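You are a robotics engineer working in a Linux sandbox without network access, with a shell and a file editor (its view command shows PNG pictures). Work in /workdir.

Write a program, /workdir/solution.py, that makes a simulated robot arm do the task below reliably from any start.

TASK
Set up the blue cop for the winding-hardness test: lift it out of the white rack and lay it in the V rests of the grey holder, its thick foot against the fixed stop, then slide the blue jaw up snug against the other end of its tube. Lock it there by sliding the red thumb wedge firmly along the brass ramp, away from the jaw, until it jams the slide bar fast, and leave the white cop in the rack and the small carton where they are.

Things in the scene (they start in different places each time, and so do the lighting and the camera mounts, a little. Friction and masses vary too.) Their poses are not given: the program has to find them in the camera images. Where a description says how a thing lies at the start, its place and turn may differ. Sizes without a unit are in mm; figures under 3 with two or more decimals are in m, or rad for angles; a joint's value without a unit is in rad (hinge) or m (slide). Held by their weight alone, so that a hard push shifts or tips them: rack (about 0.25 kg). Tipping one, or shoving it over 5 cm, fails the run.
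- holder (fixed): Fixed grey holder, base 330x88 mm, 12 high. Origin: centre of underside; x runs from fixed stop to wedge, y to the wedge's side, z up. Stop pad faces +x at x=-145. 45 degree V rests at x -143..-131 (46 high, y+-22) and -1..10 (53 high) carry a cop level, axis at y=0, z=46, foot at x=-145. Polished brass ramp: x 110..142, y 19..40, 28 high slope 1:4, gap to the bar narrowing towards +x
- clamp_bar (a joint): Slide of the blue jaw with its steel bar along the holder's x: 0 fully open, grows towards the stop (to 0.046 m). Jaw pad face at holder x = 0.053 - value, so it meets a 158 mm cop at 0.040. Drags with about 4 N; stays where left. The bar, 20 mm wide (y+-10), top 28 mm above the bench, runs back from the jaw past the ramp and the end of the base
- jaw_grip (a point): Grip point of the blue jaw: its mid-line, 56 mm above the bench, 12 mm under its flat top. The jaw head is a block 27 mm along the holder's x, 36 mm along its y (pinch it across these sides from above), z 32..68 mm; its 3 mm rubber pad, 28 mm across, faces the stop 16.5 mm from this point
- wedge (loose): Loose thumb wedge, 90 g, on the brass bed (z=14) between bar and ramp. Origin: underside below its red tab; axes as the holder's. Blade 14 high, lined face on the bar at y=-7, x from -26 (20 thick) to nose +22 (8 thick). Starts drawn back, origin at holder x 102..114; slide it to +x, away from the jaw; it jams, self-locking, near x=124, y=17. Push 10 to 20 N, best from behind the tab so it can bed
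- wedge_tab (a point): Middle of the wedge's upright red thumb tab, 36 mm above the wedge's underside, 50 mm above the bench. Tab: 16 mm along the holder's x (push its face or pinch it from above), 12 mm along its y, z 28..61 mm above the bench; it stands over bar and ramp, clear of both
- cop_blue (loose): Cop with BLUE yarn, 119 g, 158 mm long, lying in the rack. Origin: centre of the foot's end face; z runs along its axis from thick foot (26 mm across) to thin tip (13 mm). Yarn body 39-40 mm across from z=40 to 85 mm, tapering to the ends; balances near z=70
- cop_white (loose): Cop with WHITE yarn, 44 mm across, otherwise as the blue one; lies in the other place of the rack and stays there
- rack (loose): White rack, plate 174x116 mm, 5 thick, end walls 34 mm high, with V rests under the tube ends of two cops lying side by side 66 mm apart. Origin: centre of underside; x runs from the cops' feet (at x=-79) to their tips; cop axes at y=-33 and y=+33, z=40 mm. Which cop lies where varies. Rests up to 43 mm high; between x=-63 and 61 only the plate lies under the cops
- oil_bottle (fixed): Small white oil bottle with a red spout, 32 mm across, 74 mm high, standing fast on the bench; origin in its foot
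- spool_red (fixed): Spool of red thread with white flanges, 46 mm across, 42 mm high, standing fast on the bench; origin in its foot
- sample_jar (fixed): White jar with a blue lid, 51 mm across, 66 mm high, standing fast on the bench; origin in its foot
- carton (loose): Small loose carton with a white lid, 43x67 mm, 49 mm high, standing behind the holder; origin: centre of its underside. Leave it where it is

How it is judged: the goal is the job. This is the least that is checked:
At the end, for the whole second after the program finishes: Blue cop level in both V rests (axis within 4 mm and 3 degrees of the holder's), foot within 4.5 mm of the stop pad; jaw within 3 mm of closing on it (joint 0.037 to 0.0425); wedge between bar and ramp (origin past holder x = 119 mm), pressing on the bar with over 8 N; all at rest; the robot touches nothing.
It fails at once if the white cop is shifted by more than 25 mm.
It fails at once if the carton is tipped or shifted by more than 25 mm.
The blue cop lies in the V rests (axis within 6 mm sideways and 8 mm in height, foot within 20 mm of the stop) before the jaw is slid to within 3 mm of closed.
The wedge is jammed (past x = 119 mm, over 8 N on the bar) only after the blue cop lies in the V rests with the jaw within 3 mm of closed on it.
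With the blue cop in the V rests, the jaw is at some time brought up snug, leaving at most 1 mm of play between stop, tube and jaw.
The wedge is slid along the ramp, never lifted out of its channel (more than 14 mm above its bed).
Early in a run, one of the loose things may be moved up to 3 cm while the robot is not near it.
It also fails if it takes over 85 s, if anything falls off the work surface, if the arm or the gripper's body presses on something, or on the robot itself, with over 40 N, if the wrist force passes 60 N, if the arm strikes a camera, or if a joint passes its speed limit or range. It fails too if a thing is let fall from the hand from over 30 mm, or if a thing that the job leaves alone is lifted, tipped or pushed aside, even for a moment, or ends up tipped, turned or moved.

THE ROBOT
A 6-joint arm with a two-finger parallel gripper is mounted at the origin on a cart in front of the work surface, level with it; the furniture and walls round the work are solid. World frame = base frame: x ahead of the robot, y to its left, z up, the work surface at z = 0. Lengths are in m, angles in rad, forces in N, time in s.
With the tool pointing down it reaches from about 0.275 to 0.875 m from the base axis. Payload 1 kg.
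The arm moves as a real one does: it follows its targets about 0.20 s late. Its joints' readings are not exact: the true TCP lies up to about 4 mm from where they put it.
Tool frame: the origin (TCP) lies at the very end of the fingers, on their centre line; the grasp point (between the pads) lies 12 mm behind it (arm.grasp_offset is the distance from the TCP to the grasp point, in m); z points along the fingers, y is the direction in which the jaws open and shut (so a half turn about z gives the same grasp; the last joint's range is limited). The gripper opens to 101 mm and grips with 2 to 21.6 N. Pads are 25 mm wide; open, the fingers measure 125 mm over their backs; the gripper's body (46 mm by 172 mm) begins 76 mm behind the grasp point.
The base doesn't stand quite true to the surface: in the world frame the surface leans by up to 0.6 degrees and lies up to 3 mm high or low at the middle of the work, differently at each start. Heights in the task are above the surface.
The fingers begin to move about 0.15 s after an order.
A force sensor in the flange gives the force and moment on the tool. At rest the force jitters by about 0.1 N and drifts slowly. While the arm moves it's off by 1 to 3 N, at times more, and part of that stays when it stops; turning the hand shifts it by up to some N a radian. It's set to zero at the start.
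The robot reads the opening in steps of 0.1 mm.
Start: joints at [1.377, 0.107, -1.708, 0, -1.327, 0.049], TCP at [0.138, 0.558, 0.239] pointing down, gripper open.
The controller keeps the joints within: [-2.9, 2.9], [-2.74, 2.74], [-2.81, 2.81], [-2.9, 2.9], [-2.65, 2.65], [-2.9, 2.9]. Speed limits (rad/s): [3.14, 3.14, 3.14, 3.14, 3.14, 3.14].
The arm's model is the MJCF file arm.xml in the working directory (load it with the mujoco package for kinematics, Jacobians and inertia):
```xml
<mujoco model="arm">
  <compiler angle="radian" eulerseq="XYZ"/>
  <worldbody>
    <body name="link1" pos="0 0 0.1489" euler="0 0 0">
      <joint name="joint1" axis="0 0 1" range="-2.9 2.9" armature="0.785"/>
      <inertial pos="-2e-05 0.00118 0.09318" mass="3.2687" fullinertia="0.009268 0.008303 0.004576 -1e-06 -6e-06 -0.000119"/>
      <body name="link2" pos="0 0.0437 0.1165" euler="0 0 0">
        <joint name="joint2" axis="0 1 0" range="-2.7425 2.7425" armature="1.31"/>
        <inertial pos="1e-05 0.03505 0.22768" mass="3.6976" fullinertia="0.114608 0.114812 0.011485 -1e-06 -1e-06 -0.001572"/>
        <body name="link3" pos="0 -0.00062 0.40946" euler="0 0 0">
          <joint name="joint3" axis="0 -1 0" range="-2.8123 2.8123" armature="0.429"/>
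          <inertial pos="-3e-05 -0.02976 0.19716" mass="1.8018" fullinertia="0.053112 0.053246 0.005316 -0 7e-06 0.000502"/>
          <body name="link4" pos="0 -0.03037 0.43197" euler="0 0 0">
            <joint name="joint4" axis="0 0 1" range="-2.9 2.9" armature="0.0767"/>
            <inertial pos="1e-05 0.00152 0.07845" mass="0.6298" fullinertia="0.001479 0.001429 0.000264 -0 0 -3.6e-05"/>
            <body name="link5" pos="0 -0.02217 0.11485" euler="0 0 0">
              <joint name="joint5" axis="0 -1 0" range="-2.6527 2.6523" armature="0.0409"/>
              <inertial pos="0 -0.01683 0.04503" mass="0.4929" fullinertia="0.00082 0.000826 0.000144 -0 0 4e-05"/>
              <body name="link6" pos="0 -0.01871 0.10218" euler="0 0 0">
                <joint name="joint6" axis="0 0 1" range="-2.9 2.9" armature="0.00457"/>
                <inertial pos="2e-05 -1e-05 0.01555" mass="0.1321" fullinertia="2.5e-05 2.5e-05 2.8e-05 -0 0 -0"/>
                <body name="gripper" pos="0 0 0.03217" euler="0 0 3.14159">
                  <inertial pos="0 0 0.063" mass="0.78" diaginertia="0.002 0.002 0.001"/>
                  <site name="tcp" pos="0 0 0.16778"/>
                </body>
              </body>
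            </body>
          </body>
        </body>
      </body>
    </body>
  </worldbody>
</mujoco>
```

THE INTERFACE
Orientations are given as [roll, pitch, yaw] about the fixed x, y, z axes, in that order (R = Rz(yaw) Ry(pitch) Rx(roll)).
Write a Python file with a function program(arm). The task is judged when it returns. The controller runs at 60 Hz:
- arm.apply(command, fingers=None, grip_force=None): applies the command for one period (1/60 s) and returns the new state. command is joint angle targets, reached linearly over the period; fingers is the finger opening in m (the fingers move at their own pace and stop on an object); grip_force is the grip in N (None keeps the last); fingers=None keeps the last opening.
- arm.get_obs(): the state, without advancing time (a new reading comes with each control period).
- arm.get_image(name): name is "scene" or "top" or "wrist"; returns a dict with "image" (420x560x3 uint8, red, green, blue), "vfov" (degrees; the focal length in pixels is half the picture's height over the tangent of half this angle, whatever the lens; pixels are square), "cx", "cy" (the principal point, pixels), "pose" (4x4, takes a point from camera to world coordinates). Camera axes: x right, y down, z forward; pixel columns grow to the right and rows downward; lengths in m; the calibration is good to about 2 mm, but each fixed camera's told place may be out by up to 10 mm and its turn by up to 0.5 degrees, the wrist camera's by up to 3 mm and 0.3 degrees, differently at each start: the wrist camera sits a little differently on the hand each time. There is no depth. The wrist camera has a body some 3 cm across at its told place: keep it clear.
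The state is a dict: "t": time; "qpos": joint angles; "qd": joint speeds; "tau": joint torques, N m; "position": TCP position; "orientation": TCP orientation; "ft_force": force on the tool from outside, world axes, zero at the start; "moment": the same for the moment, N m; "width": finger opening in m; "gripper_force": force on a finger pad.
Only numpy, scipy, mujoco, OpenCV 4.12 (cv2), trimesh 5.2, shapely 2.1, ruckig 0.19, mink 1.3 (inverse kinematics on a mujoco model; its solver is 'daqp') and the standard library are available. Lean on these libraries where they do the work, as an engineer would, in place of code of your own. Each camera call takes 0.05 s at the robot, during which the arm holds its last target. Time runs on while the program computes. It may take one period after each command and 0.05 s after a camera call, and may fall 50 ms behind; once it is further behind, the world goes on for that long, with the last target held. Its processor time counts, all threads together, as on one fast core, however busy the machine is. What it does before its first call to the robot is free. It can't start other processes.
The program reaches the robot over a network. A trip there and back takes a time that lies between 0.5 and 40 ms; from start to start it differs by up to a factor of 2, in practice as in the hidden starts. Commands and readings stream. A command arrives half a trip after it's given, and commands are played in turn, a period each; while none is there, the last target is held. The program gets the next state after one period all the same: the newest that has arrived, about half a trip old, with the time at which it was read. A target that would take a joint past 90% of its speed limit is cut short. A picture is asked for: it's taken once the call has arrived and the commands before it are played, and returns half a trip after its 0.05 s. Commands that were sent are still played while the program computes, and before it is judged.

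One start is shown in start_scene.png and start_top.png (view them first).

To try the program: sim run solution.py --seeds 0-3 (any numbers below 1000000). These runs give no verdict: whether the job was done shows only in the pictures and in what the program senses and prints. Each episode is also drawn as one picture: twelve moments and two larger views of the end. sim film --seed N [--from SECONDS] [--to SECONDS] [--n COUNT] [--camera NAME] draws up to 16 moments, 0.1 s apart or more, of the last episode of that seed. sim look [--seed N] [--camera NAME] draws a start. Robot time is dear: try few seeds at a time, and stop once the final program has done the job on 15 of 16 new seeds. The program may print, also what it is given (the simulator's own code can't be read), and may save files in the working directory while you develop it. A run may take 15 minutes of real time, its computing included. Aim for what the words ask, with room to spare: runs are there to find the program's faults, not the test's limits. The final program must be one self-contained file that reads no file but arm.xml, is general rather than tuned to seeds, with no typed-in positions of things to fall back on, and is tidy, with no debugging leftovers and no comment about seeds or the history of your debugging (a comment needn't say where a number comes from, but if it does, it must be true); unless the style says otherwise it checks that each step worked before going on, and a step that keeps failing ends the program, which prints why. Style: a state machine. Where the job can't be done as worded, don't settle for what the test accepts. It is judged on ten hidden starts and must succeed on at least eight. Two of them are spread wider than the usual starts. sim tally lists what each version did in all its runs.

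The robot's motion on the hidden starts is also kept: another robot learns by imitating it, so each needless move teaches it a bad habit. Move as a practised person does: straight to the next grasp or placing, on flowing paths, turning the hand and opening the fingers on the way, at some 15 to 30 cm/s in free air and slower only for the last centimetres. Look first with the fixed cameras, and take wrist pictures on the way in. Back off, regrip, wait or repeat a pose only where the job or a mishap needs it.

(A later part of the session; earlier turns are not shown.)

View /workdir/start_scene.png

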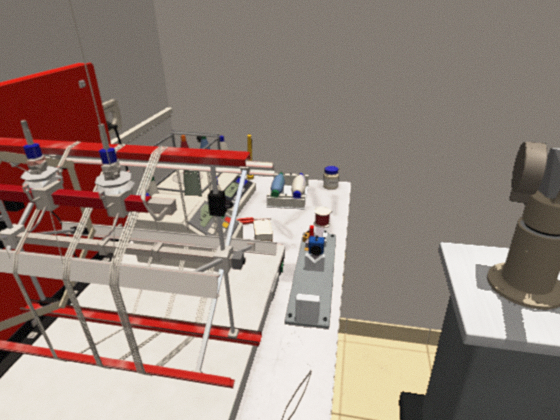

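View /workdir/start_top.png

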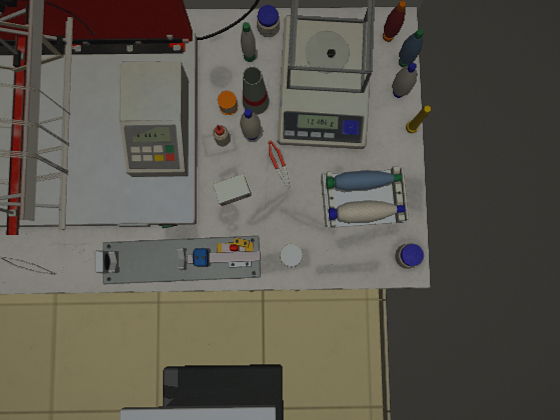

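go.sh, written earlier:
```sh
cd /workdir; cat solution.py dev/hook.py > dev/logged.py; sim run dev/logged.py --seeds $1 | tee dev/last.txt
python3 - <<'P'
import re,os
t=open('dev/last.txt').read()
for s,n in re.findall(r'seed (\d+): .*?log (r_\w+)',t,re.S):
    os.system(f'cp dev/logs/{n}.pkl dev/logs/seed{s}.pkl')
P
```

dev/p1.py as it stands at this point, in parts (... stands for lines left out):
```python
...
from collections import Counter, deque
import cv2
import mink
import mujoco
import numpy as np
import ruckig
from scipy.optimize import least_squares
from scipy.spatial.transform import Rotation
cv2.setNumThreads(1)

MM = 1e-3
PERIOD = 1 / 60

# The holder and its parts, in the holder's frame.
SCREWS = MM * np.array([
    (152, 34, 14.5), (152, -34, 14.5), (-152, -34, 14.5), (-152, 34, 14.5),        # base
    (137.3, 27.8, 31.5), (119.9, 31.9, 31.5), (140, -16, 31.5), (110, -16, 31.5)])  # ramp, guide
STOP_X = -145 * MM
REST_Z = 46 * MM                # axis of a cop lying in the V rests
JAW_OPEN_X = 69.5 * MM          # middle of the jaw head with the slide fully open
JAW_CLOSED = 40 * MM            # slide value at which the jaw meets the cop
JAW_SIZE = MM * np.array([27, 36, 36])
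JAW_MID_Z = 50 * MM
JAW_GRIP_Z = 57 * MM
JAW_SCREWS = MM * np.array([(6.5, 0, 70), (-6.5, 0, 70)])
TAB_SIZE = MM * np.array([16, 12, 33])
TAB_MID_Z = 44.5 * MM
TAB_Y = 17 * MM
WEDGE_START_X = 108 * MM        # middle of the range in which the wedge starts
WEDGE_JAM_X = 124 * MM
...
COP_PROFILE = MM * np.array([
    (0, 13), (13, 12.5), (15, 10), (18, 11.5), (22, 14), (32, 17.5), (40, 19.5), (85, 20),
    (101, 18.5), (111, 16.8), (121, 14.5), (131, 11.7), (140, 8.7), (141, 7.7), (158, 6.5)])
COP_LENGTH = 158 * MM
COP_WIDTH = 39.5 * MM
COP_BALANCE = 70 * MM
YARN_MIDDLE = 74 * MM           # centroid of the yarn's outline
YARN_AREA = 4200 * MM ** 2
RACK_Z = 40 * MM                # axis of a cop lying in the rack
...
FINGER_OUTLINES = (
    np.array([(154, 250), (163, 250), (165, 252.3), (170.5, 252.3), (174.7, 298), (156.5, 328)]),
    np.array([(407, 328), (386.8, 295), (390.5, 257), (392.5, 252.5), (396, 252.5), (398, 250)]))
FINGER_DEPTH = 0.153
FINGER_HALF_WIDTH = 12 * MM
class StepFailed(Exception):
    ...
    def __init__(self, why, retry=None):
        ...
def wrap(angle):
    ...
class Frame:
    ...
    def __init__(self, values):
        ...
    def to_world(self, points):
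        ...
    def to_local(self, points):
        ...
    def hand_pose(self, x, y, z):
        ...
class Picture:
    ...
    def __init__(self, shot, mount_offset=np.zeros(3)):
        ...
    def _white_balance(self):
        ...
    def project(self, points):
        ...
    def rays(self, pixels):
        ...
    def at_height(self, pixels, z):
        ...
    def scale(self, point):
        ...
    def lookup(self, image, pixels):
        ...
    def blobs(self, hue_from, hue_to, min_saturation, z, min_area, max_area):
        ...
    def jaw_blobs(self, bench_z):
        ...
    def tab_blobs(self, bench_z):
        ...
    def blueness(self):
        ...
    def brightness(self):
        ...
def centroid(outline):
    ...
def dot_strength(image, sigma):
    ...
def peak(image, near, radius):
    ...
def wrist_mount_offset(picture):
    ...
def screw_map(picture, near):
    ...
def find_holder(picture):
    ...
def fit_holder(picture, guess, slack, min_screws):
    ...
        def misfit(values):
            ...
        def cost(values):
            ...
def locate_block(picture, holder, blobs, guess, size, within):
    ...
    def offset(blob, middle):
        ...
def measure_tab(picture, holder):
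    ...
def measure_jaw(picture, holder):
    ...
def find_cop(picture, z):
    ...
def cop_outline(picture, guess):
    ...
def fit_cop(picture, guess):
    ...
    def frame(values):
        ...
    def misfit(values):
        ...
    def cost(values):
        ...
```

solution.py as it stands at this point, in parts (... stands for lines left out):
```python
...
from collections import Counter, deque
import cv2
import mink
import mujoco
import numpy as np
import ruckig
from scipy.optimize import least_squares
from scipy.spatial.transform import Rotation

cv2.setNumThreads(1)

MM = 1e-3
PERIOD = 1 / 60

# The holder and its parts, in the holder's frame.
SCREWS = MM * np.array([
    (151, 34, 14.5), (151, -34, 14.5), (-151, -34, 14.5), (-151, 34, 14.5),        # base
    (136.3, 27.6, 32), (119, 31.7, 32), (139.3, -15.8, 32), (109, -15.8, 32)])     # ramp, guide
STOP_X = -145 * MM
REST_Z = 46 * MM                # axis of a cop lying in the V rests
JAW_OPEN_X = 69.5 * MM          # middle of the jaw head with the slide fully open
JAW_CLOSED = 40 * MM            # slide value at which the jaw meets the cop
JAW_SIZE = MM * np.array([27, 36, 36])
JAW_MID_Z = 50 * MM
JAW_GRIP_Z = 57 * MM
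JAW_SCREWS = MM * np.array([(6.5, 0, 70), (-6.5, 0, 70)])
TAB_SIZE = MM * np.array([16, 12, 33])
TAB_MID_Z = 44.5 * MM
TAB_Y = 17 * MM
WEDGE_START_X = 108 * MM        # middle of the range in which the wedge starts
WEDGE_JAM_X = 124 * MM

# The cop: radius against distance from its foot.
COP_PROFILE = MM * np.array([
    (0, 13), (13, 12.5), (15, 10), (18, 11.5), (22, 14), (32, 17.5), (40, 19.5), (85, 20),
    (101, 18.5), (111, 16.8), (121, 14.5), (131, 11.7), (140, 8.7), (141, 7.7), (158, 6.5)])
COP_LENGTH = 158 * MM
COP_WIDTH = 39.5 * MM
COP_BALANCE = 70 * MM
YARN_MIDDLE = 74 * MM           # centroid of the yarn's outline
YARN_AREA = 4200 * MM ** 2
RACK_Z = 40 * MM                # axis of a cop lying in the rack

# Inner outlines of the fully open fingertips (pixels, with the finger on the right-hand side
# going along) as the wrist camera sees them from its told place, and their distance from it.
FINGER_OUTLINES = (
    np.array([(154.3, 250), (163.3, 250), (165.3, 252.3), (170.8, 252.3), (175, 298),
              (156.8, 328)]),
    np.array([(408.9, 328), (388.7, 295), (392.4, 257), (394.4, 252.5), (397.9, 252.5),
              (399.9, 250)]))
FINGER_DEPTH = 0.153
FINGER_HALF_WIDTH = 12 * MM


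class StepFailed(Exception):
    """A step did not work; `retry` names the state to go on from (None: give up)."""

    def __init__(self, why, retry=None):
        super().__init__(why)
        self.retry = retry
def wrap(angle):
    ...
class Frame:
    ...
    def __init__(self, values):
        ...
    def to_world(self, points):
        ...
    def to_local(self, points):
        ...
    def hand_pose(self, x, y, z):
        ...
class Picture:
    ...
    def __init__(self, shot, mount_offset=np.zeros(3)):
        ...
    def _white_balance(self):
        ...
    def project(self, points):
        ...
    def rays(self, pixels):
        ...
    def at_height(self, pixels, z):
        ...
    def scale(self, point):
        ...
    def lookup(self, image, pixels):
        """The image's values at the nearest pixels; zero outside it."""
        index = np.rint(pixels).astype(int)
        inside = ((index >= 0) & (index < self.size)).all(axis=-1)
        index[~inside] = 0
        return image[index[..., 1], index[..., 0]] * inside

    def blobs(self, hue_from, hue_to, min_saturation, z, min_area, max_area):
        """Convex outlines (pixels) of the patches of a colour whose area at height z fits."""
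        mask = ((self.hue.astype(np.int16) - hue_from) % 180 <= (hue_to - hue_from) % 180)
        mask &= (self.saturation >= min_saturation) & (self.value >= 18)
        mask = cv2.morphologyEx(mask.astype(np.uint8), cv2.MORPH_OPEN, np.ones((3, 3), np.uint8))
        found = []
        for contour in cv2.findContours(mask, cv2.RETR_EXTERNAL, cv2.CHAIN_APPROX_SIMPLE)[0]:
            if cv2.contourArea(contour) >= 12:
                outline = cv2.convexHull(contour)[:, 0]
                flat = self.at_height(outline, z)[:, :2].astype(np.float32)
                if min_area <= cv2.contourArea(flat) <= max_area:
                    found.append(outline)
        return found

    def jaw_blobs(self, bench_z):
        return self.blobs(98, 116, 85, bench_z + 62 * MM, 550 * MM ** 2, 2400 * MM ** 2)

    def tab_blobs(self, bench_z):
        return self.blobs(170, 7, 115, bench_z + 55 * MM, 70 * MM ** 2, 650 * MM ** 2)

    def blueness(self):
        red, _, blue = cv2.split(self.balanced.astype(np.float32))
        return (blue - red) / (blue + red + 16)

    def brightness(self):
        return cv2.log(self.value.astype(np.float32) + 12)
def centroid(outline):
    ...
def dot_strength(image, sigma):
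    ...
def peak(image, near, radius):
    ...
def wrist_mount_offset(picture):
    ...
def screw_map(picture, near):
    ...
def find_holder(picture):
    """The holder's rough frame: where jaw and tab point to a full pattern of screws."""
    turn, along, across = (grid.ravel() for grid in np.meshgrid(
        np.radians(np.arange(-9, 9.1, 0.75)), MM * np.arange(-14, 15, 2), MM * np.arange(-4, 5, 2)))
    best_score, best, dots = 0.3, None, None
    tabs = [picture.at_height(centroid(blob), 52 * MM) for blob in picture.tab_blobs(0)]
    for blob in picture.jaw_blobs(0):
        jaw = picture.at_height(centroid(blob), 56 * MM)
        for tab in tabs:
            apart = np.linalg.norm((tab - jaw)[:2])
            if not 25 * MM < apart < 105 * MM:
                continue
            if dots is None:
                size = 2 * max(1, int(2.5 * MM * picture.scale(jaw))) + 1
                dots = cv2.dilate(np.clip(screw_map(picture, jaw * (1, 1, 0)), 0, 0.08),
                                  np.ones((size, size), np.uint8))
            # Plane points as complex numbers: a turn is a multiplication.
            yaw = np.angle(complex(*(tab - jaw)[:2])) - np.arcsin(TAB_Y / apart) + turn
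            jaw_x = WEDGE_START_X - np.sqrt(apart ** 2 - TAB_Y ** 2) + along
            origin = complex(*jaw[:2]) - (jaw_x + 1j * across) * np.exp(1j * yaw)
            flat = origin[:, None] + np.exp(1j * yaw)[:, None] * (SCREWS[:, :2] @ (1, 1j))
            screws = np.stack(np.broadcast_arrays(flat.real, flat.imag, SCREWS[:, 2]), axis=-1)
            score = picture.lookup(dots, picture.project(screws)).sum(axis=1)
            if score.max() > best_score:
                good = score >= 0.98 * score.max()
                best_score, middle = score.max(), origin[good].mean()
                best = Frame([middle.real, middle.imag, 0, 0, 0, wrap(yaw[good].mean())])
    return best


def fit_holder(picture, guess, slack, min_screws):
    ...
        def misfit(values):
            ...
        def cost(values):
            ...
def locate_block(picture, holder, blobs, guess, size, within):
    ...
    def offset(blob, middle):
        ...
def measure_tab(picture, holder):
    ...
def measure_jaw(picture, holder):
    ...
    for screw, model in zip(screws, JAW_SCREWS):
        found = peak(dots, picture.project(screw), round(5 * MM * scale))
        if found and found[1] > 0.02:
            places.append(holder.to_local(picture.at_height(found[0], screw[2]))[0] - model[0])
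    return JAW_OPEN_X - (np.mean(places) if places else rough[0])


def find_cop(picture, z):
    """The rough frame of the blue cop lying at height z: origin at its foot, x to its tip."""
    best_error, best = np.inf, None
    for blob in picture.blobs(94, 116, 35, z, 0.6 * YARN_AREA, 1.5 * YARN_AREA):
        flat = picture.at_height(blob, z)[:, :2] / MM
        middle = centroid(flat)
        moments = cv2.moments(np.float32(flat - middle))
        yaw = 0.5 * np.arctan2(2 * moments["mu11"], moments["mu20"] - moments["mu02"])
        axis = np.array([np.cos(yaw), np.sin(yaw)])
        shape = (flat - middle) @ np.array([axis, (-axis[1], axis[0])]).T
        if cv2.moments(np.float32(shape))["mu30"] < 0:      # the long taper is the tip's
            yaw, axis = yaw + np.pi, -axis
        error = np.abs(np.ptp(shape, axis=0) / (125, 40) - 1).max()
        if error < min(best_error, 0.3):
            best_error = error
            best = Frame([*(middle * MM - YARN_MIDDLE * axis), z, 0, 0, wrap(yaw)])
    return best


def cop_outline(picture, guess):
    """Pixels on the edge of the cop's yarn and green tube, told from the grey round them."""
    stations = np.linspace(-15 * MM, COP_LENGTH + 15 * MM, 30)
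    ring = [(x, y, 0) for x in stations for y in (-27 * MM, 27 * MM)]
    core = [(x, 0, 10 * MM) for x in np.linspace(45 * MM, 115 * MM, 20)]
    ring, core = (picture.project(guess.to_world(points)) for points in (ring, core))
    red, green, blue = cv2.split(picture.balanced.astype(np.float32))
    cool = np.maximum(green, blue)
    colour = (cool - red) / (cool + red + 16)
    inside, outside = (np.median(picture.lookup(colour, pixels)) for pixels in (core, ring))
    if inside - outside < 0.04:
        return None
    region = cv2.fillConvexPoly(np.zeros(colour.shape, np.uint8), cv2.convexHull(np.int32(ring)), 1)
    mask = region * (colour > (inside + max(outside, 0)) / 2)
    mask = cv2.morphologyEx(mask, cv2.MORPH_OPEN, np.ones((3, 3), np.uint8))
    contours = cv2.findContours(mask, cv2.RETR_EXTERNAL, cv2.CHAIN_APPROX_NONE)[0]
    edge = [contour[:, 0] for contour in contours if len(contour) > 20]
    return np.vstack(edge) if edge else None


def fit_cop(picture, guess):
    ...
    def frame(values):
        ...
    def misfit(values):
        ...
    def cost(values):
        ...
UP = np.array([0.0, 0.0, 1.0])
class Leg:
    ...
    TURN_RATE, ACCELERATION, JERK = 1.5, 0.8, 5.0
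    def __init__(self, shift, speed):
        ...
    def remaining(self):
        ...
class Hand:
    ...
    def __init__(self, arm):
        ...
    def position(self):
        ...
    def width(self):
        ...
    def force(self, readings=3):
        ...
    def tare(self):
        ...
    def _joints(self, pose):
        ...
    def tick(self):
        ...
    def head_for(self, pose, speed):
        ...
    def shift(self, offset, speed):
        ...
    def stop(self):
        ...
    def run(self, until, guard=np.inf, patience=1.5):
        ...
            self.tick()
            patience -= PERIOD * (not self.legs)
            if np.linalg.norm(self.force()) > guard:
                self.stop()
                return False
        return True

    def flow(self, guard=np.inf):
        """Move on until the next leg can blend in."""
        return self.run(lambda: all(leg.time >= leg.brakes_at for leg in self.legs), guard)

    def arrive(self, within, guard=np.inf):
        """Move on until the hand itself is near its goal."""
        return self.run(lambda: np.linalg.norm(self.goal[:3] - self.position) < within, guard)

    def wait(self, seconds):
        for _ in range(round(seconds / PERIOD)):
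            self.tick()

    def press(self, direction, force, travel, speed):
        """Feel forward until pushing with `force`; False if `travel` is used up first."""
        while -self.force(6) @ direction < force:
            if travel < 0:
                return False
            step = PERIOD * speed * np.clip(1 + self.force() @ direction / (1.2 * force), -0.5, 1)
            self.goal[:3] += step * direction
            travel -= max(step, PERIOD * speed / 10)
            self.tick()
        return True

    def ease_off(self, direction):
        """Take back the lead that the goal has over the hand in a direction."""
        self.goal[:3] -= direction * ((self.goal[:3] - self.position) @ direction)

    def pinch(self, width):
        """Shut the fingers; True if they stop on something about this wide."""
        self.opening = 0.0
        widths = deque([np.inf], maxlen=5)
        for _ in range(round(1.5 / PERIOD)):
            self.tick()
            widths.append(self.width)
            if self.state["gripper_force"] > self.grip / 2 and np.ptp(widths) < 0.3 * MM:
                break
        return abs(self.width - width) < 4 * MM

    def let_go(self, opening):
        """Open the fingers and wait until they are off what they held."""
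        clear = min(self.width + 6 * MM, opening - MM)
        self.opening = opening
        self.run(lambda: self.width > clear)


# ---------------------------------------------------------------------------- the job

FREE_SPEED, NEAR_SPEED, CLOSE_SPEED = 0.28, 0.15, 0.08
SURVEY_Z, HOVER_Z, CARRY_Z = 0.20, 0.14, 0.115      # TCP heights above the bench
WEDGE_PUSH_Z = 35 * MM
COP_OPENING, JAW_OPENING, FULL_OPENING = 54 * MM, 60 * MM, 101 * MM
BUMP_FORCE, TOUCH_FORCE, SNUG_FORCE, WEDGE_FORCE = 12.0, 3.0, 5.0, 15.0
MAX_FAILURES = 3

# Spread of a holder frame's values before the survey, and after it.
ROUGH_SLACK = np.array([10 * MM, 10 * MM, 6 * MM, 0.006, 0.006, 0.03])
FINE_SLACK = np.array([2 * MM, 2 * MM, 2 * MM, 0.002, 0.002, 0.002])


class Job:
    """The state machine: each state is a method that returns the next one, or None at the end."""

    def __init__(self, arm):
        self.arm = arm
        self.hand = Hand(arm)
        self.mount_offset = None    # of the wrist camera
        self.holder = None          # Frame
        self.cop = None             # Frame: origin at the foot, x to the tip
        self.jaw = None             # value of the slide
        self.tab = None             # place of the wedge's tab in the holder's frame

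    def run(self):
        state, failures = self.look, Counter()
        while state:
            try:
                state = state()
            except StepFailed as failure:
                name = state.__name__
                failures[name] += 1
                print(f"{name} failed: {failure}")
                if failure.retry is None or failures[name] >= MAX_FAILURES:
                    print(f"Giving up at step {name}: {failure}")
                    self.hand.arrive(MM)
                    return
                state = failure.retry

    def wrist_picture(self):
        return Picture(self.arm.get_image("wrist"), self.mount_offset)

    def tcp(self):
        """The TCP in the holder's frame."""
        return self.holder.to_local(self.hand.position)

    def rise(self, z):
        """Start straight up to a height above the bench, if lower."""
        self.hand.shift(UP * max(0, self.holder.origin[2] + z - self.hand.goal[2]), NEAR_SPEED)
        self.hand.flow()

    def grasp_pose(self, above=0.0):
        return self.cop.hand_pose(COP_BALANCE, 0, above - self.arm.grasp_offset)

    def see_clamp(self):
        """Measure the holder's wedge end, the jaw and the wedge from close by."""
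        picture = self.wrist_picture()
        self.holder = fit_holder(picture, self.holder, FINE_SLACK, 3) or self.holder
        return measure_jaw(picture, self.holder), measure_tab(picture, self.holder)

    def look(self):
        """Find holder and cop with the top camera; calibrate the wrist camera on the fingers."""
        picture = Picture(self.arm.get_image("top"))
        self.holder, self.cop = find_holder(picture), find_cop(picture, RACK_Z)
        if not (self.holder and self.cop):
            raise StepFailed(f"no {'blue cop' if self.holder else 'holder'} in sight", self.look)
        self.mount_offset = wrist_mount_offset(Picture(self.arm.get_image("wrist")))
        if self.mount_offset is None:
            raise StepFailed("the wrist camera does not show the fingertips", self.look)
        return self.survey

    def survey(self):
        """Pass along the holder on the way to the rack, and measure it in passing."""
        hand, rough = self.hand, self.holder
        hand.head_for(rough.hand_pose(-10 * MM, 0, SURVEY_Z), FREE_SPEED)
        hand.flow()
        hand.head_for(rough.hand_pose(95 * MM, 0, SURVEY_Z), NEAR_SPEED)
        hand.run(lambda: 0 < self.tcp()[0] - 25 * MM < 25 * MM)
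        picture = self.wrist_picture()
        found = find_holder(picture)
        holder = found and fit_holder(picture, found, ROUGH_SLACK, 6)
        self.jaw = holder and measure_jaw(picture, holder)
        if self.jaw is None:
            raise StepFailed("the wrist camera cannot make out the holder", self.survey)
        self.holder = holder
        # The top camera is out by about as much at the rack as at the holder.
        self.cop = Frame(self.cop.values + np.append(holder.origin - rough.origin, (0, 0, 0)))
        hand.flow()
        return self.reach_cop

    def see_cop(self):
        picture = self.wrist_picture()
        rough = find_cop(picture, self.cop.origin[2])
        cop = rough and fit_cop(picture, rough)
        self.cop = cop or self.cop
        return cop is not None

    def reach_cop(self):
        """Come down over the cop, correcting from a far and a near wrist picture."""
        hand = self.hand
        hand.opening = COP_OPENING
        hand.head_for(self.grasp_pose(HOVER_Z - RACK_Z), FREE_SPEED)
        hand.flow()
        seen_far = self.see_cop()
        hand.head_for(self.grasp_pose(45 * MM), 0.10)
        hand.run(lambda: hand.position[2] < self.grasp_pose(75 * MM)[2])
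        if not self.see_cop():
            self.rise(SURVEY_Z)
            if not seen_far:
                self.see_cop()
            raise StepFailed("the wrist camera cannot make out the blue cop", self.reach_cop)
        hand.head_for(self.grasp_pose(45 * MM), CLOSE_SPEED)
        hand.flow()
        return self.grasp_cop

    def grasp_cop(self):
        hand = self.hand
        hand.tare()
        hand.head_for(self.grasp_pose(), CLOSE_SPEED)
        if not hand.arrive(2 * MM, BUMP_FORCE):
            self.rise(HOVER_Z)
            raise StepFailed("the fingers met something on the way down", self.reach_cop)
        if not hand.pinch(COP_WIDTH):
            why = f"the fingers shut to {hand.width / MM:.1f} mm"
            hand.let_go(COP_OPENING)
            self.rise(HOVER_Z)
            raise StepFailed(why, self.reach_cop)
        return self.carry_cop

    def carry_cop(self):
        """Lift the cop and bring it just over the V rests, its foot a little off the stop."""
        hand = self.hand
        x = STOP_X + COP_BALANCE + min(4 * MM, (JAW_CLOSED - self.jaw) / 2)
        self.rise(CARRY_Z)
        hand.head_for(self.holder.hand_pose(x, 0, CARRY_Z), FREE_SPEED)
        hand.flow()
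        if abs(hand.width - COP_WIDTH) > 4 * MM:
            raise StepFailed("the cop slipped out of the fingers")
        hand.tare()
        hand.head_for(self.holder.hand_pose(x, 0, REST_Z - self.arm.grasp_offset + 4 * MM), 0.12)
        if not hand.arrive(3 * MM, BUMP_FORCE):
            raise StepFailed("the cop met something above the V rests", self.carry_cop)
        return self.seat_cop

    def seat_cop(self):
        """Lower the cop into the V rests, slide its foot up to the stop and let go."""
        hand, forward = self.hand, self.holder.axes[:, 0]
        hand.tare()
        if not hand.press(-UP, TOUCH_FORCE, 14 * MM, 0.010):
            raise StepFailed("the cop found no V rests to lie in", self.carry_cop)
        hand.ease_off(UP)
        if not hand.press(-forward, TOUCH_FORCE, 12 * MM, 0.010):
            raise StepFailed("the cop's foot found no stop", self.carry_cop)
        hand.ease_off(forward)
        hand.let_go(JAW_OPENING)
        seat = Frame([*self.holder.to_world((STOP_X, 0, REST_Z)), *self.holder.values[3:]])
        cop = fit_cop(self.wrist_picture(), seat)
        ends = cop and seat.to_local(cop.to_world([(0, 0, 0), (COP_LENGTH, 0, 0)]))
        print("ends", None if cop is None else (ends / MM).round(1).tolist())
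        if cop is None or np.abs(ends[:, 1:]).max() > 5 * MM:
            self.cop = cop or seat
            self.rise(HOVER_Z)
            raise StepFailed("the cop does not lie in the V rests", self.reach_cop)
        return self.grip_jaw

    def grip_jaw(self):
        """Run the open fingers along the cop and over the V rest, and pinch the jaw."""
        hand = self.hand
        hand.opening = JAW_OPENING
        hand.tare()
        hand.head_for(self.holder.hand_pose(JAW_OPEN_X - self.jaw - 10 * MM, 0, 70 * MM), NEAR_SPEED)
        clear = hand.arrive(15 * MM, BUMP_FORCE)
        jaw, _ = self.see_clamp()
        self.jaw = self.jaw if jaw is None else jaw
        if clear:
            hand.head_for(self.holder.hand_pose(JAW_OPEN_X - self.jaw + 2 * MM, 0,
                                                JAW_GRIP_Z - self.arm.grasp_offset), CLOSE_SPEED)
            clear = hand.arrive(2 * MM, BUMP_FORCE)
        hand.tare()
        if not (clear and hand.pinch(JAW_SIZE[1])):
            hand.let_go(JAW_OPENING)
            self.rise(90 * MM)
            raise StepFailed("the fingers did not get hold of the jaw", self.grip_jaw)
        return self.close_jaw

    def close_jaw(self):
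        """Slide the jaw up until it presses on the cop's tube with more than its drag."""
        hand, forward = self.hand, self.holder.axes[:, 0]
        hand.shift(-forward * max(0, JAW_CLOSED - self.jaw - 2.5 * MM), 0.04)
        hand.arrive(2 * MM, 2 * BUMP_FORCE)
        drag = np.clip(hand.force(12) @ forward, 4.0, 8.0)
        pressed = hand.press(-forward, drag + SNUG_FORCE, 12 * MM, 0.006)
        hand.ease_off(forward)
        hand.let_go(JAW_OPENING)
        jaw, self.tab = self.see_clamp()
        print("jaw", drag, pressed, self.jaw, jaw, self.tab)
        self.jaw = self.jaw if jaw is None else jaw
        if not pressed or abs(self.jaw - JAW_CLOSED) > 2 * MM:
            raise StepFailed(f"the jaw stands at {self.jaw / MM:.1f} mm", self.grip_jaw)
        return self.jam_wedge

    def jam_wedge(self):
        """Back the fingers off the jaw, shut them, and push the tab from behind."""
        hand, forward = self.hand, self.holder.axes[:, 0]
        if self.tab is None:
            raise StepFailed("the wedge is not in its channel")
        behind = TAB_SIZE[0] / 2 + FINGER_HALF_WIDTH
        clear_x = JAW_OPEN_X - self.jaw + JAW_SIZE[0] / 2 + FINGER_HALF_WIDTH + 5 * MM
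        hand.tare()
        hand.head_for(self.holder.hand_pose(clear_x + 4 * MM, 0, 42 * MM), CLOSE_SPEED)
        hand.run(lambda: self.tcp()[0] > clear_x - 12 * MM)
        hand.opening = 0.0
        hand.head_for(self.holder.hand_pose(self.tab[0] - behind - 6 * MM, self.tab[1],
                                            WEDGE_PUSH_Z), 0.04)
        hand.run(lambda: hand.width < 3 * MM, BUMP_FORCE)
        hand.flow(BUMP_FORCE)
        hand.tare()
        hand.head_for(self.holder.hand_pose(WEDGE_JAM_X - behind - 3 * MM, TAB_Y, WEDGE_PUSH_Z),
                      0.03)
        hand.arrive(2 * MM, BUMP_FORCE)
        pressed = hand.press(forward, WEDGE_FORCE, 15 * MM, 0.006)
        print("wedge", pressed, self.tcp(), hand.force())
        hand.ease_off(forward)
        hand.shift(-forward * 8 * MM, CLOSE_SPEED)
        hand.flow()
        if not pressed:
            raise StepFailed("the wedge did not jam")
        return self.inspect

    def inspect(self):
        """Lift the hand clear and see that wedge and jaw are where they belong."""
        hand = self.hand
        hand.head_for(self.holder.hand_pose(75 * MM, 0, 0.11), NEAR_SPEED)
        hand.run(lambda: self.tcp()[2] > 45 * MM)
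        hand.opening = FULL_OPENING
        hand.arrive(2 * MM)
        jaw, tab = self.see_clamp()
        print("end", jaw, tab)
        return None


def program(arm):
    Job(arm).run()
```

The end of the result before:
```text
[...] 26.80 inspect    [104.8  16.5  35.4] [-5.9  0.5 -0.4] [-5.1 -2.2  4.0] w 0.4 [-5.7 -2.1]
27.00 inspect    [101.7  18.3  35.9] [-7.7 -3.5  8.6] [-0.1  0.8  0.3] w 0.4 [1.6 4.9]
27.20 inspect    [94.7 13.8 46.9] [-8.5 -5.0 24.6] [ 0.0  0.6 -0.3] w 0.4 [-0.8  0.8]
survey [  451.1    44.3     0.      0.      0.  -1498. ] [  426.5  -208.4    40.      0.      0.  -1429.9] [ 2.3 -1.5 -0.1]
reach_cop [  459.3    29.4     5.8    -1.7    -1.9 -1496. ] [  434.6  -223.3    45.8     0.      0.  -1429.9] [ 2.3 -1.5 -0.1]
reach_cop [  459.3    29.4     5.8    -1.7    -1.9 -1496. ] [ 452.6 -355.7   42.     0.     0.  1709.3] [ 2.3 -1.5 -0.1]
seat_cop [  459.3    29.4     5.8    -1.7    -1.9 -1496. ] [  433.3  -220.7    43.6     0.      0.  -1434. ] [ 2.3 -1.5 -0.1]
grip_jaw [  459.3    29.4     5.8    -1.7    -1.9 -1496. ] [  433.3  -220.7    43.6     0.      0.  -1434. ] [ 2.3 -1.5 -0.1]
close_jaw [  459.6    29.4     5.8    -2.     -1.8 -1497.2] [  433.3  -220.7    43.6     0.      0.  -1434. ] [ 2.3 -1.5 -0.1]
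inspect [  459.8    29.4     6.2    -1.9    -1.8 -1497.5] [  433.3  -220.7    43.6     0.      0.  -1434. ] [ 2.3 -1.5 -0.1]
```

```bash
cd /workdir; for s in $(seq 37 90); do p=$(sim look --seed $s --camera top | awk '{print $2}'); mv $p dev/top_$s.png; done; cat > dev/t2.py <<'E'
import sys; sys.path.insert(0,'/workdir')
from solution import *
import pickle,glob
np.set_printoptions(precision=1,suppress=True,linewidth=170)
base=pickle.load(open('dev/logs/seed1.pkl','rb'))[1][0]
if len(sys.argv)>1:
    Picture.jaw_blobs=lambda s,z:s.blobs(98,116,60,z+62*MM,550*MM**2,2600*MM**2)
    Picture.tab_blobs=lambda s,z:s.blobs(168,8,75,z+55*MM,70*MM**2,750*MM**2)
R=[];ims=[]
for s in range(1,91):
    c=dict(base); c['image']=cv2.imread(f'dev/top_{s}.png')[...,::-1].copy(); p=Picture(c)
    h=find_holder(p); k=find_cop(p,0.04)
    if not(h and k): print('MISS',s,h,k); continue
    def st(px): return [np.median(p.lookup(a,px)) for a in(p.hue,p.saturation,p.value)]
    g=np.array([(a,b) for a in(-1,0,1) for b in(-1,0,1)])
    j=measure_jaw(p,h); t=measure_tab(p,h)
    if j is None or t is None: print('part',s,j,t); continue
    dots=cv2.dilate(np.clip(screw_map(p,h.origin),0,.08),np.ones((3,3),np.uint8)); sc=p.lookup(dots,p.project(h.to_world(SCREWS))).sum()
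    T=st(p.project(h.to_world(t+[0,0,.016]))+g); T[0]=(T[0]+90)%180-90
    R.append([s,*st(p.project(h.to_world((JAW_OPEN_X-j,.01,.068)))+g),*T,*st(p.project(k.to_world([(x,0,.02) for x in np.linspace(.03,.12,9)]))),j*1e3,t[0]*1e3,sc*100,np.degrees(h.yaw),np.degrees(k.yaw),*h.origin[:2]*1e3,*k.origin[:2]*1e3])
R=np.array(R); print('seed jawHSV tabHSV yarnHSV jaw tab score hyaw cyaw hxy cxy'); print(R.min(0)); print(np.median(R,0)); print(R.max(0)); print(R[R.argmin(0),0]); print(R[R.argmax(0),0])
E
python3 dev/t2.py; python3 dev/t2.py loose
```

```text
MISS 34 None <solution.Frame object at 0x7fcd70e55470>
seed jawHSV tabHSV yarnHSV jaw tab score hyaw cyaw hxy cxy
[   1.   105.   126.    76.     0.   164.    98.   104.    57.    89.    -0.7   99.6   46.7  -96.9 -121.3  405.5 -106.   391.5 -305.5]
[  46.   107.   188.    93.     1.   221.   124.   106.    84.   102.    19.6  107.4   60.7  -90.8  -86.5  436.1   33.3  523.3 -236.4]
[  90.   110.   204.   120.     3.   237.   143.   110.   112.   125.    34.1  113.8   64.   -85.1  -52.7  467.6  108.9  623.7 -114.3]
[ 1.  4. 35. 60.  1. 84. 23. 51.  8. 17. 25. 29. 68. 21. 13. 33. 17. 57. 40.]
[90. 17. 78. 78.  8. 29. 31. 17. 78. 78. 47.  7.  4. 44. 18. 86. 28. 17. 62.]
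seed jawHSV tabHSV yarnHSV jaw tab score hyaw cyaw hxy cxy
[   1.   105.   125.    76.     0.   164.    98.   104.    56.    89.    -0.    99.5   48.4  -96.7 -121.3  406.2 -105.3  391.5 -305.5]
[  45.5  107.   187.5   93.5    1.   220.5  124.   106.    84.   102.    19.4  107.1   60.8  -90.8  -86.   435.9   33.5  523.5 -236.2]
[  90.   110.   204.   120.     3.   235.   143.   110.   112.   125.    35.1  114.    64.   -85.4  -52.7  467.7  108.6  623.7 -114.3]
[ 1.  4. 34. 60.  1. 84. 23. 51. 34. 17. 25. 71. 67. 79. 13. 33. 17. 57. 40.]
[90. 17. 78. 78.  8. 14. 31. 17. 78. 78.  6.  7.  4. 44. 18. 86. 28. 17. 62.]
```

```bash
cd /workdir; python3 - <<'E'
s=open('solution.py').read()
def rep(a,b):
    global s
    assert s.count(a)==1,(s.count(a),a); s=s.replace(a,b)
a=s.index("    def blobs(self"); b=s.index("    def blueness")
s=s[:a]+'''    def blobs(self, hues, saturations, z, min_area, max_area):
        """Convex outlines (pixels) of the patches of a colour whose area at height z fits.

        Each least saturation is tried in turn, since glare washes the colours out.
        """
        in_hue = (self.hue.astype(np.int16) - hues[0]) % 180 <= (hues[1] - hues[0]) % 180
        for saturation in saturations:
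            mask = np.uint8(in_hue & (self.saturation >= saturation) & (self.value >= 18))
            mask = cv2.morphologyEx(mask, cv2.MORPH_OPEN, None)
            for contour in cv2.findContours(mask, cv2.RETR_EXTERNAL, cv2.CHAIN_APPROX_SIMPLE)[0]:
                if cv2.contourArea(contour) >= 12:
                    outline = cv2.convexHull(contour)[:, 0]
                    area = cv2.contourArea(np.float32(self.at_height(outline, z)[:, :2]))
                    if min_area <= area <= max_area:
                        yield outline

    def jaw_blobs(self, bench_z):
        return self.blobs((98, 116), (95, 55), bench_z + 62 * MM, 550 * MM ** 2, 2600 * MM ** 2)

    def tab_blobs(self, bench_z):
        return self.blobs((168, 8), (120, 70), bench_z + 55 * MM, 70 * MM ** 2, 750 * MM ** 2)

    def yarn_blobs(self, z):
        return self.blobs((94, 116), (55, 38, 24), z, 0.6 * YARN_AREA, 1.5 * YARN_AREA)

'''+s[b:]
rep("cv2.morphologyEx(mask, cv2.MORPH_OPEN, np.ones((3, 3), np.uint8))","cv2.morphologyEx(mask, cv2.MORPH_OPEN, None)")
rep('''                best = Frame([middle.real, middle.imag, 0, 0, 0, wrap(yaw[good].mean())])
''','''                best = Frame([middle.real, middle.imag, 0, 0, 0, wrap(yaw[good].mean())])
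        if best_score > 0.45:
            break
''')
rep('''def find_cop(picture, z):
    """The rough frame of the blue cop lying at height z: origin at its foot, x to its tip."""
    best_error, best = np.inf, None
    for blob in picture.blobs(94, 116, 35, z, 0.6 * YARN_AREA, 1.5 * YARN_AREA):
''','''def find_cop(picture, z, about_yaw=None):
    """The rough frame of the blue cop lying at height z: origin at its foot, x to its tip."""
    best_error, best = 0.3, None
    for blob in picture.yarn_blobs(z):
''')
rep('''        if cv2.moments(np.float32(shape))["mu30"] < 0:      # the long taper is the tip's
            yaw, axis = yaw + np.pi, -axis
''','''        # Unless it is known already, the tip is the end with the longer taper.
        skew = cv2.moments(np.float32(shape))["mu30"]
        if (skew if about_yaw is None else np.cos(yaw - about_yaw)) < 0:
            yaw, axis = yaw + np.pi, -axis
''')
rep("if error < min(best_error, 0.3):","if error < best_error:")

a=s.index("    def press(self"); b=s.index("    def pinch(self")
s=s[:a]+'''    def press(self, direction, force, travel, speed):
        """Feel forward until pushing with `force`; False if `travel` is used up first."""
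        while -self.force(5) @ direction < force:
            if travel < 0:
                return False
            step = PERIOD * speed * np.clip(1 + self.force() @ direction / (1.3 * force), 0.1, 1)
            self.goal[:3] += step * direction
            travel -= step
            self.tick()
        return True

    def ease_off(self, direction):
        """Stop pushing: take back the lead that the goal has over the hand in a direction."""
        self.shift(-direction * ((self.goal[:3] - self.position) @ direction), 0.05)

'''+s[b:]
rep('''    def wait(self, seconds):
        for _ in range(round(seconds / PERIOD)):
            self.tick()

''','')
rep('''    def flow(self, guard''','''    def finish(self):
        """Move on until all legs have been sent."""
        self.run(lambda: not self.legs)

    def flow(self, guard''')

a=s.index("# ---------------------------------------------------------------------------- the job")
s=s[:a]+'''# ---------------------------------------------------------------------------- the job

FREE_SPEED, NEAR_SPEED, CLOSE_SPEED, SLIDE_SPEED, FEEL_SPEED = 0.28, 0.15, 0.10, 0.05, 0.018
SURVEY_Z, HOVER_Z, CARRY_Z = 0.20, 0.16, 0.115      # TCP heights above the bench
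WEDGE_PUSH_Z = 35 * MM
COP_OPENING, JAW_OPENING, FULL_OPENING = 54 * MM, 58 * MM, 101 * MM
BUMP_FORCE, TOUCH_FORCE, SNUG_FORCE, WEDGE_FORCE = 12.0, 3.0, 5.0, 14.0
JAW_DRAG = 4.0
MAX_FAILURES = 3

# Spread of a holder frame's values before the survey, and after it.
ROUGH_SLACK = np.array([10 * MM, 10 * MM, 6 * MM, 0.006, 0.006, 0.03])
FINE_SLACK = np.array([2 * MM, 2 * MM, 2 * MM, 0.002, 0.002, 0.002])


class Job:
    """The state machine: each state is a method that returns the next one, or None at the end."""

    def __init__(self, arm):
        self.arm = arm
        self.hand = Hand(arm)
        self.mount_offset = None    # of the wrist camera
        self.holder = None          # Frame
        self.cop = None             # Frame: origin at the foot, x to the tip
        self.jaw = None             # value of the slide
        self.tab = None             # place of the wedge's tab in the holder's frame

    def run(self):
        state, failures = self.look, Counter()
        while state:
            try:
                state = state()
            except StepFailed as failure:
                name = state.__name__
                failures[name] += 1
                if failure.retry is None or failures[name] >= MAX_FAILURES:
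                    print(f"Giving up at step {name}: {failure}.")
                    self.hand.finish()
                    return
                print(f"Step {name} failed, trying again: {failure}.")
                state = failure.retry

    # Helpers of the states.

    def tcp(self):
        """The TCP in the holder's frame."""
        return self.holder.to_local(self.hand.position)

    def rise(self, z):
        """Start straight up to a height above the bench, if lower."""
        self.hand.shift(UP * max(0, self.holder.origin[2] + z - self.hand.goal[2]), NEAR_SPEED)
        self.hand.flow()

    def cop_pose(self, above=0.0):
        """The hand pose that has the cop's balance point between the pads, or above that."""
        return self.cop.hand_pose(COP_BALANCE, 0, above - self.arm.grasp_offset)

    def jaw_pose(self):
        """The hand pose that has the jaw between the pads, a little away from the V rest."""
        return self.holder.hand_pose(JAW_OPEN_X - self.jaw + 2 * MM, 0,
                                     JAW_GRIP_Z - self.arm.grasp_offset)

    def wrist_picture(self):
        return Picture(self.arm.get_image("wrist"), self.mount_offset)

    def see_cop(self):
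        """Measure the cop anew; returns how far its ends are from where they were thought."""
        picture = self.wrist_picture()
        rough = find_cop(picture, self.cop.origin[2], self.cop.yaw)
        cop = rough and fit_cop(picture, rough)
        if cop is None:
            return np.inf
        self.cop, before = cop, self.cop
        return np.abs(before.to_local(cop.to_world(COP_ENDS)) - COP_ENDS).max()

    def see_clamp(self):
        """Measure the holder's wedge end, the jaw and the wedge; True if both were seen."""
        picture = self.wrist_picture()
        self.holder = fit_holder(picture, self.holder, FINE_SLACK, 3) or self.holder
        jaw, tab = measure_jaw(picture, self.holder), measure_tab(picture, self.holder)
        self.jaw = self.jaw if jaw is None else jaw
        self.tab = self.tab if tab is None else tab
        return jaw is not None and tab is not None

    # The states.

    def look(self):
        """Find holder and cop with the top camera; calibrate the wrist camera on the fingers."""
        picture = Picture(self.arm.get_image("top"))
        self.holder, self.cop = find_holder(picture), find_cop(picture, RACK_Z)
        if not (self.holder and self.cop):
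            raise StepFailed(f"no {'blue cop' if self.holder else 'holder'} in sight", self.look)
        self.mount_offset = wrist_mount_offset(Picture(self.arm.get_image("wrist")))
        if self.mount_offset is None:
            raise StepFailed("the wrist camera does not show the fingertips", self.look)
        return self.survey

    def survey(self):
        """Pass along the holder on the way to the rack, and measure it in passing."""
        hand, rough = self.hand, self.holder
        hand.head_for(rough.hand_pose(-10 * MM, 0, SURVEY_Z), FREE_SPEED)
        hand.flow()
        hand.head_for(rough.hand_pose(95 * MM, 0, SURVEY_Z), NEAR_SPEED)
        hand.run(lambda: 25 * MM < self.tcp()[0] < 50 * MM)
        picture = self.wrist_picture()
        found = find_holder(picture)
        holder = found and fit_holder(picture, found, ROUGH_SLACK, 6)
        self.jaw = holder and measure_jaw(picture, holder)
        if self.jaw is None:
            raise StepFailed("the wrist camera cannot make out the holder", self.survey)
        self.holder, self.tab = holder, measure_tab(picture, holder)
        # The top camera is out by about as much at the rack as at the holder.
        self.cop = Frame(self.cop.values + np.append(holder.origin - rough.origin, (0, 0, 0)))
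        hand.flow()
        return self.reach_cop

    def reach_cop(self):
        """Come down over the cop, correcting from a wrist picture; a second if it was far off."""
        hand = self.hand
        hand.opening = COP_OPENING
        hand.head_for(self.cop_pose(HOVER_Z - RACK_Z), FREE_SPEED)
        hand.flow()
        hand.head_for(self.cop_pose(55 * MM), CLOSE_SPEED)
        hand.run(lambda: np.linalg.norm((hand.goal[:3] - hand.position)[:2]) < 12 * MM)
        if self.see_cop() > 12 * MM:
            hand.head_for(self.cop_pose(55 * MM), CLOSE_SPEED)
            hand.arrive(15 * MM)
            if self.see_cop() > 12 * MM:
                self.rise(HOVER_Z)
                raise StepFailed("the wrist camera cannot make out the blue cop", self.reach_cop)
        hand.head_for(self.cop_pose(55 * MM), SLIDE_SPEED)
        hand.flow()
        return self.grasp_cop

    def grasp_cop(self):
        """Lower the fingers round the cop and shut them."""
        hand = self.hand
        hand.tare()
        hand.head_for(self.cop_pose(), CLOSE_SPEED)
        if not hand.arrive(3 * MM, BUMP_FORCE):
            self.rise(HOVER_Z)
            raise StepFailed("the fingers met something on the way down", self.reach_cop)
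        if not hand.pinch(COP_WIDTH):
            why = f"the fingers shut to {hand.width / MM:.1f} mm"
            hand.let_go(COP_OPENING)
            self.rise(HOVER_Z)
            raise StepFailed(why, self.reach_cop)
        return self.carry_cop

    def carry_cop(self):
        """Lift the cop and bring it just over the V rests, its foot a little off the stop."""
        hand = self.hand
        x = STOP_X + COP_BALANCE + min(4 * MM, (JAW_CLOSED - self.jaw) / 2)
        self.rise(CARRY_Z)
        hand.head_for(self.holder.hand_pose(x, 0, CARRY_Z), FREE_SPEED)
        hand.flow()
        if abs(hand.width - COP_WIDTH) > 4 * MM:
            raise StepFailed("the cop slipped out of the fingers")
        hand.tare()
        hand.head_for(self.holder.hand_pose(x, 0, REST_Z - self.arm.grasp_offset + 4 * MM), 0.12)
        if not hand.arrive(4 * MM, BUMP_FORCE):
            raise StepFailed("the cop met something above the V rests", self.carry_cop)
        return self.seat_cop

    def seat_cop(self):
        """Lower the cop into the V rests, slide its foot up to the stop and let go."""
        hand, forward = self.hand, self.holder.axes[:, 0]
        hand.tare()
        if not hand.press(-UP, TOUCH_FORCE, 16 * MM, FEEL_SPEED):
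            raise StepFailed("the cop found no V rests to lie in", self.carry_cop)
        hand.ease_off(UP)
        if not hand.press(-forward, TOUCH_FORCE, 16 * MM, FEEL_SPEED):
            raise StepFailed("the cop's foot found no stop", self.carry_cop)
        hand.ease_off(forward)
        hand.finish()
        hand.let_go(JAW_OPENING)
        seat = Frame([*self.holder.to_world((STOP_X, 0, REST_Z)), *self.holder.values[3:]])
        cop = fit_cop(self.wrist_picture(), seat)
        if cop is None or np.abs(seat.to_local(cop.to_world(COP_ENDS)) - COP_ENDS).max() > 6 * MM:
            self.cop = cop or seat
            self.rise(HOVER_Z)
            raise StepFailed("the cop does not lie in the V rests", self.reach_cop)
        return self.grip_jaw

    def grip_jaw(self):
        """Run the open fingers along the cop and past the V rest, and pinch the jaw."""
        hand = self.hand
        hand.head_for(self.jaw_pose(), NEAR_SPEED)
        clear = hand.arrive(15 * MM, BUMP_FORCE)
        self.see_clamp()
        if clear:
            hand.head_for(self.jaw_pose(), SLIDE_SPEED)
            clear = hand.arrive(2 * MM, BUMP_FORCE)
            hand.tare()
        if not (clear and hand.pinch(JAW_SIZE[1])):
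            hand.let_go(JAW_OPENING)
            self.rise(90 * MM)
            raise StepFailed("the fingers did not get hold of the jaw", self.grip_jaw)
        return self.close_jaw

    def close_jaw(self):
        """Slide the jaw up until it presses on the cop's tube with more than its drag."""
        hand, forward = self.hand, self.holder.axes[:, 0]
        hand.shift(-forward * max(0, JAW_CLOSED - self.jaw - 2 * MM), SLIDE_SPEED)
        hand.flow(2 * BUMP_FORCE)
        drag = np.clip(hand.force(12) @ forward, JAW_DRAG, 2 * JAW_DRAG)
        pressed = hand.press(-forward, drag + SNUG_FORCE, 18 * MM, FEEL_SPEED)
        hand.ease_off(forward)
        hand.finish()
        hand.let_go(JAW_SIZE[1] + 14 * MM)
        self.see_clamp()
        if not pressed or abs(self.jaw - JAW_CLOSED) > 2.5 * MM:
            raise StepFailed(f"the jaw stands at {self.jaw / MM:.1f} mm", self.grip_jaw)
        return self.reach_wedge

    def reach_wedge(self):
        """Draw the fingers back off the jaw, shutting them, to just behind the wedge's tab."""
        hand = self.hand
        if self.tab is None:
            raise StepFailed("the wedge is not in its channel")
        off_jaw = JAW_OPEN_X - self.jaw + JAW_SIZE[0] / 2 + FINGER_HALF_WIDTH
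        hand.head_for(self.holder.hand_pose(off_jaw + 8 * MM, 0, 42 * MM), CLOSE_SPEED)
        hand.run(lambda: self.tcp()[0] > off_jaw - 12 * MM)
        hand.opening = 0.0
        hand.head_for(self.holder.hand_pose(self.tab[0] - PUSH_OFFSET - 4 * MM, self.tab[1],
                                            WEDGE_PUSH_Z), SLIDE_SPEED)
        if not (hand.run(lambda: hand.width < 12 * MM, BUMP_FORCE) and hand.flow(BUMP_FORCE)):
            self.rise(90 * MM)
            raise StepFailed("the fingers met something behind the wedge", self.reach_wedge)
        return self.jam_wedge

    def jam_wedge(self):
        """Push the tab along the ramp until the wedge stands firm, then leave it."""
        hand, forward = self.hand, self.holder.axes[:, 0]
        hand.tare()
        hand.head_for(self.holder.hand_pose(WEDGE_JAM_X - PUSH_OFFSET, TAB_Y, WEDGE_PUSH_Z), 0.035)
        hand.flow(BUMP_FORCE)
        pressed = hand.press(forward, WEDGE_FORCE, 25 * MM, FEEL_SPEED)
        self.wedge_push = -hand.force() @ forward
        hand.ease_off(forward)
        hand.shift(-forward * 8 * MM, SLIDE_SPEED)
        hand.flow()
        if not pressed:
            self.rise(90 * MM)
            raise StepFailed("the wedge did not jam")
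        return self.inspect

    def inspect(self):
        """Lift the hand clear and see that wedge and jaw are where they belong."""
        hand = self.hand
        hand.head_for(self.holder.hand_pose(80 * MM, TAB_Y / 2, 0.10), NEAR_SPEED)
        hand.run(lambda: self.tcp()[2] > 38 * MM)
        hand.opening = FULL_OPENING
        hand.arrive(2 * MM)
        hand.run(lambda: hand.width > 60 * MM)
        if not self.see_clamp():
            raise StepFailed("the wrist camera cannot make out jaw and wedge", self.inspect)
        if self.tab[0] < WEDGE_JAM_X - 4 * MM:
            raise StepFailed(f"the wedge stands at {self.tab[0] / MM:.1f} mm", self.reach_wedge)
        if abs(self.jaw - JAW_CLOSED) > 3 * MM:
            raise StepFailed(f"the jaw is locked at {self.jaw / MM:.1f} mm")
        print(f"Done: jaw at {self.jaw / MM:.1f} mm, wedge at {self.tab[0] / MM:.1f} mm, "
              f"pushed home with {self.wedge_push:.1f} N.")
        return None


def program(arm):
    Job(arm).run()
'''
rep("COP_WIDTH =","COP_ENDS = np.array([(0, 0, 0), (COP_LENGTH, 0, 0)])\nCOP_WIDTH =")
rep("FINGER_HALF_WIDTH = 12 * MM\n","FINGER_HALF_WIDTH = 12 * MM\nPUSH_OFFSET = TAB_SIZE[0] / 2 + FINGER_HALF_WIDTH   # from the TCP to the middle of the pushed tab\n")
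rep("in the holder's frame\n\n    def run","in the holder's frame\n        self.wedge_push = 0.0       # force with which the wedge was pushed home\n\n    def run")
rep("""    (151, 34, 14.5), (151, -34, 14.5), (-151, -34, 14.5), (-151, 34, 14.5),        # base
    (136.3, 27.6, 32), (119, 31.7, 32), (139.3, -15.8, 32), (109, -15.8, 32)])     # ramp, guide""",
"""    (152, 34, 14.5), (152, -34, 14.5), (-152, -34, 14.5), (-152, 34, 14.5),         # base
    (137.3, 27.8, 31.5), (119.9, 31.9, 31.5), (140, -16, 31.5), (110, -16, 31.5)])  # ramp, guide""")
open('solution.py','w').write(s)
E
python3 dev/t2.py; bash dev/go.sh 2,34 2>&1 | tail -20
```

```text
seed jawHSV tabHSV yarnHSV jaw tab score hyaw cyaw hxy cxy
[   1.   105.   125.    76.     0.   164.    98.   105.    55.    89.    -1.3  100.9   43.1  -96.9 -121.2  405.8 -105.   391.9 -305.2]
[  45.5  107.   187.5   93.5    1.   220.5  124.   106.    84.   102.    18.1  107.6   58.7  -91.2  -86.1  435.8   36.4  523.7 -236.6]
[  90.   110.   204.   120.     3.   235.   143.   110.   112.   125.    35.   116.4   64.   -85.7  -52.6  468.1  108.5  622.9 -114.1]
[ 1.  4. 34. 60.  1. 84. 23.  4. 34. 17. 25. 31. 68. 79. 13. 68. 17. 57. 13.]
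[90. 17. 78. 78.  8. 14. 31. 17. 78. 78. 47. 21.  4. 44. 18. 86. 28. 17. 62.]
seed 2: ran (19.53 s)
  peaks (forces smoothed over 0.04 s; joint_speed as a share of its limit): {'wrist_N': 16.2, 'joint_speed': 0.27}
  printed:
    Done: jaw at 37.7 mm, wedge at 127.0 mm, pushed home with 14.1 N.
    log r_21124_3443
seed 34: ran (19.06 s)
  peaks (forces smoothed over 0.04 s; joint_speed as a share of its limit): {'wrist_N': 16.14, 'joint_speed': 0.29}
  printed:
    Done: jaw at 37.4 mm, wedge at 126.7 mm, pushed home with 14.1 N.
    log r_21119_3444
seed 2 drawn, picture: /workdir/pics/film_9_2.png
seed 34 drawn, picture: /workdir/pics/film_9_34.png
2 run
```

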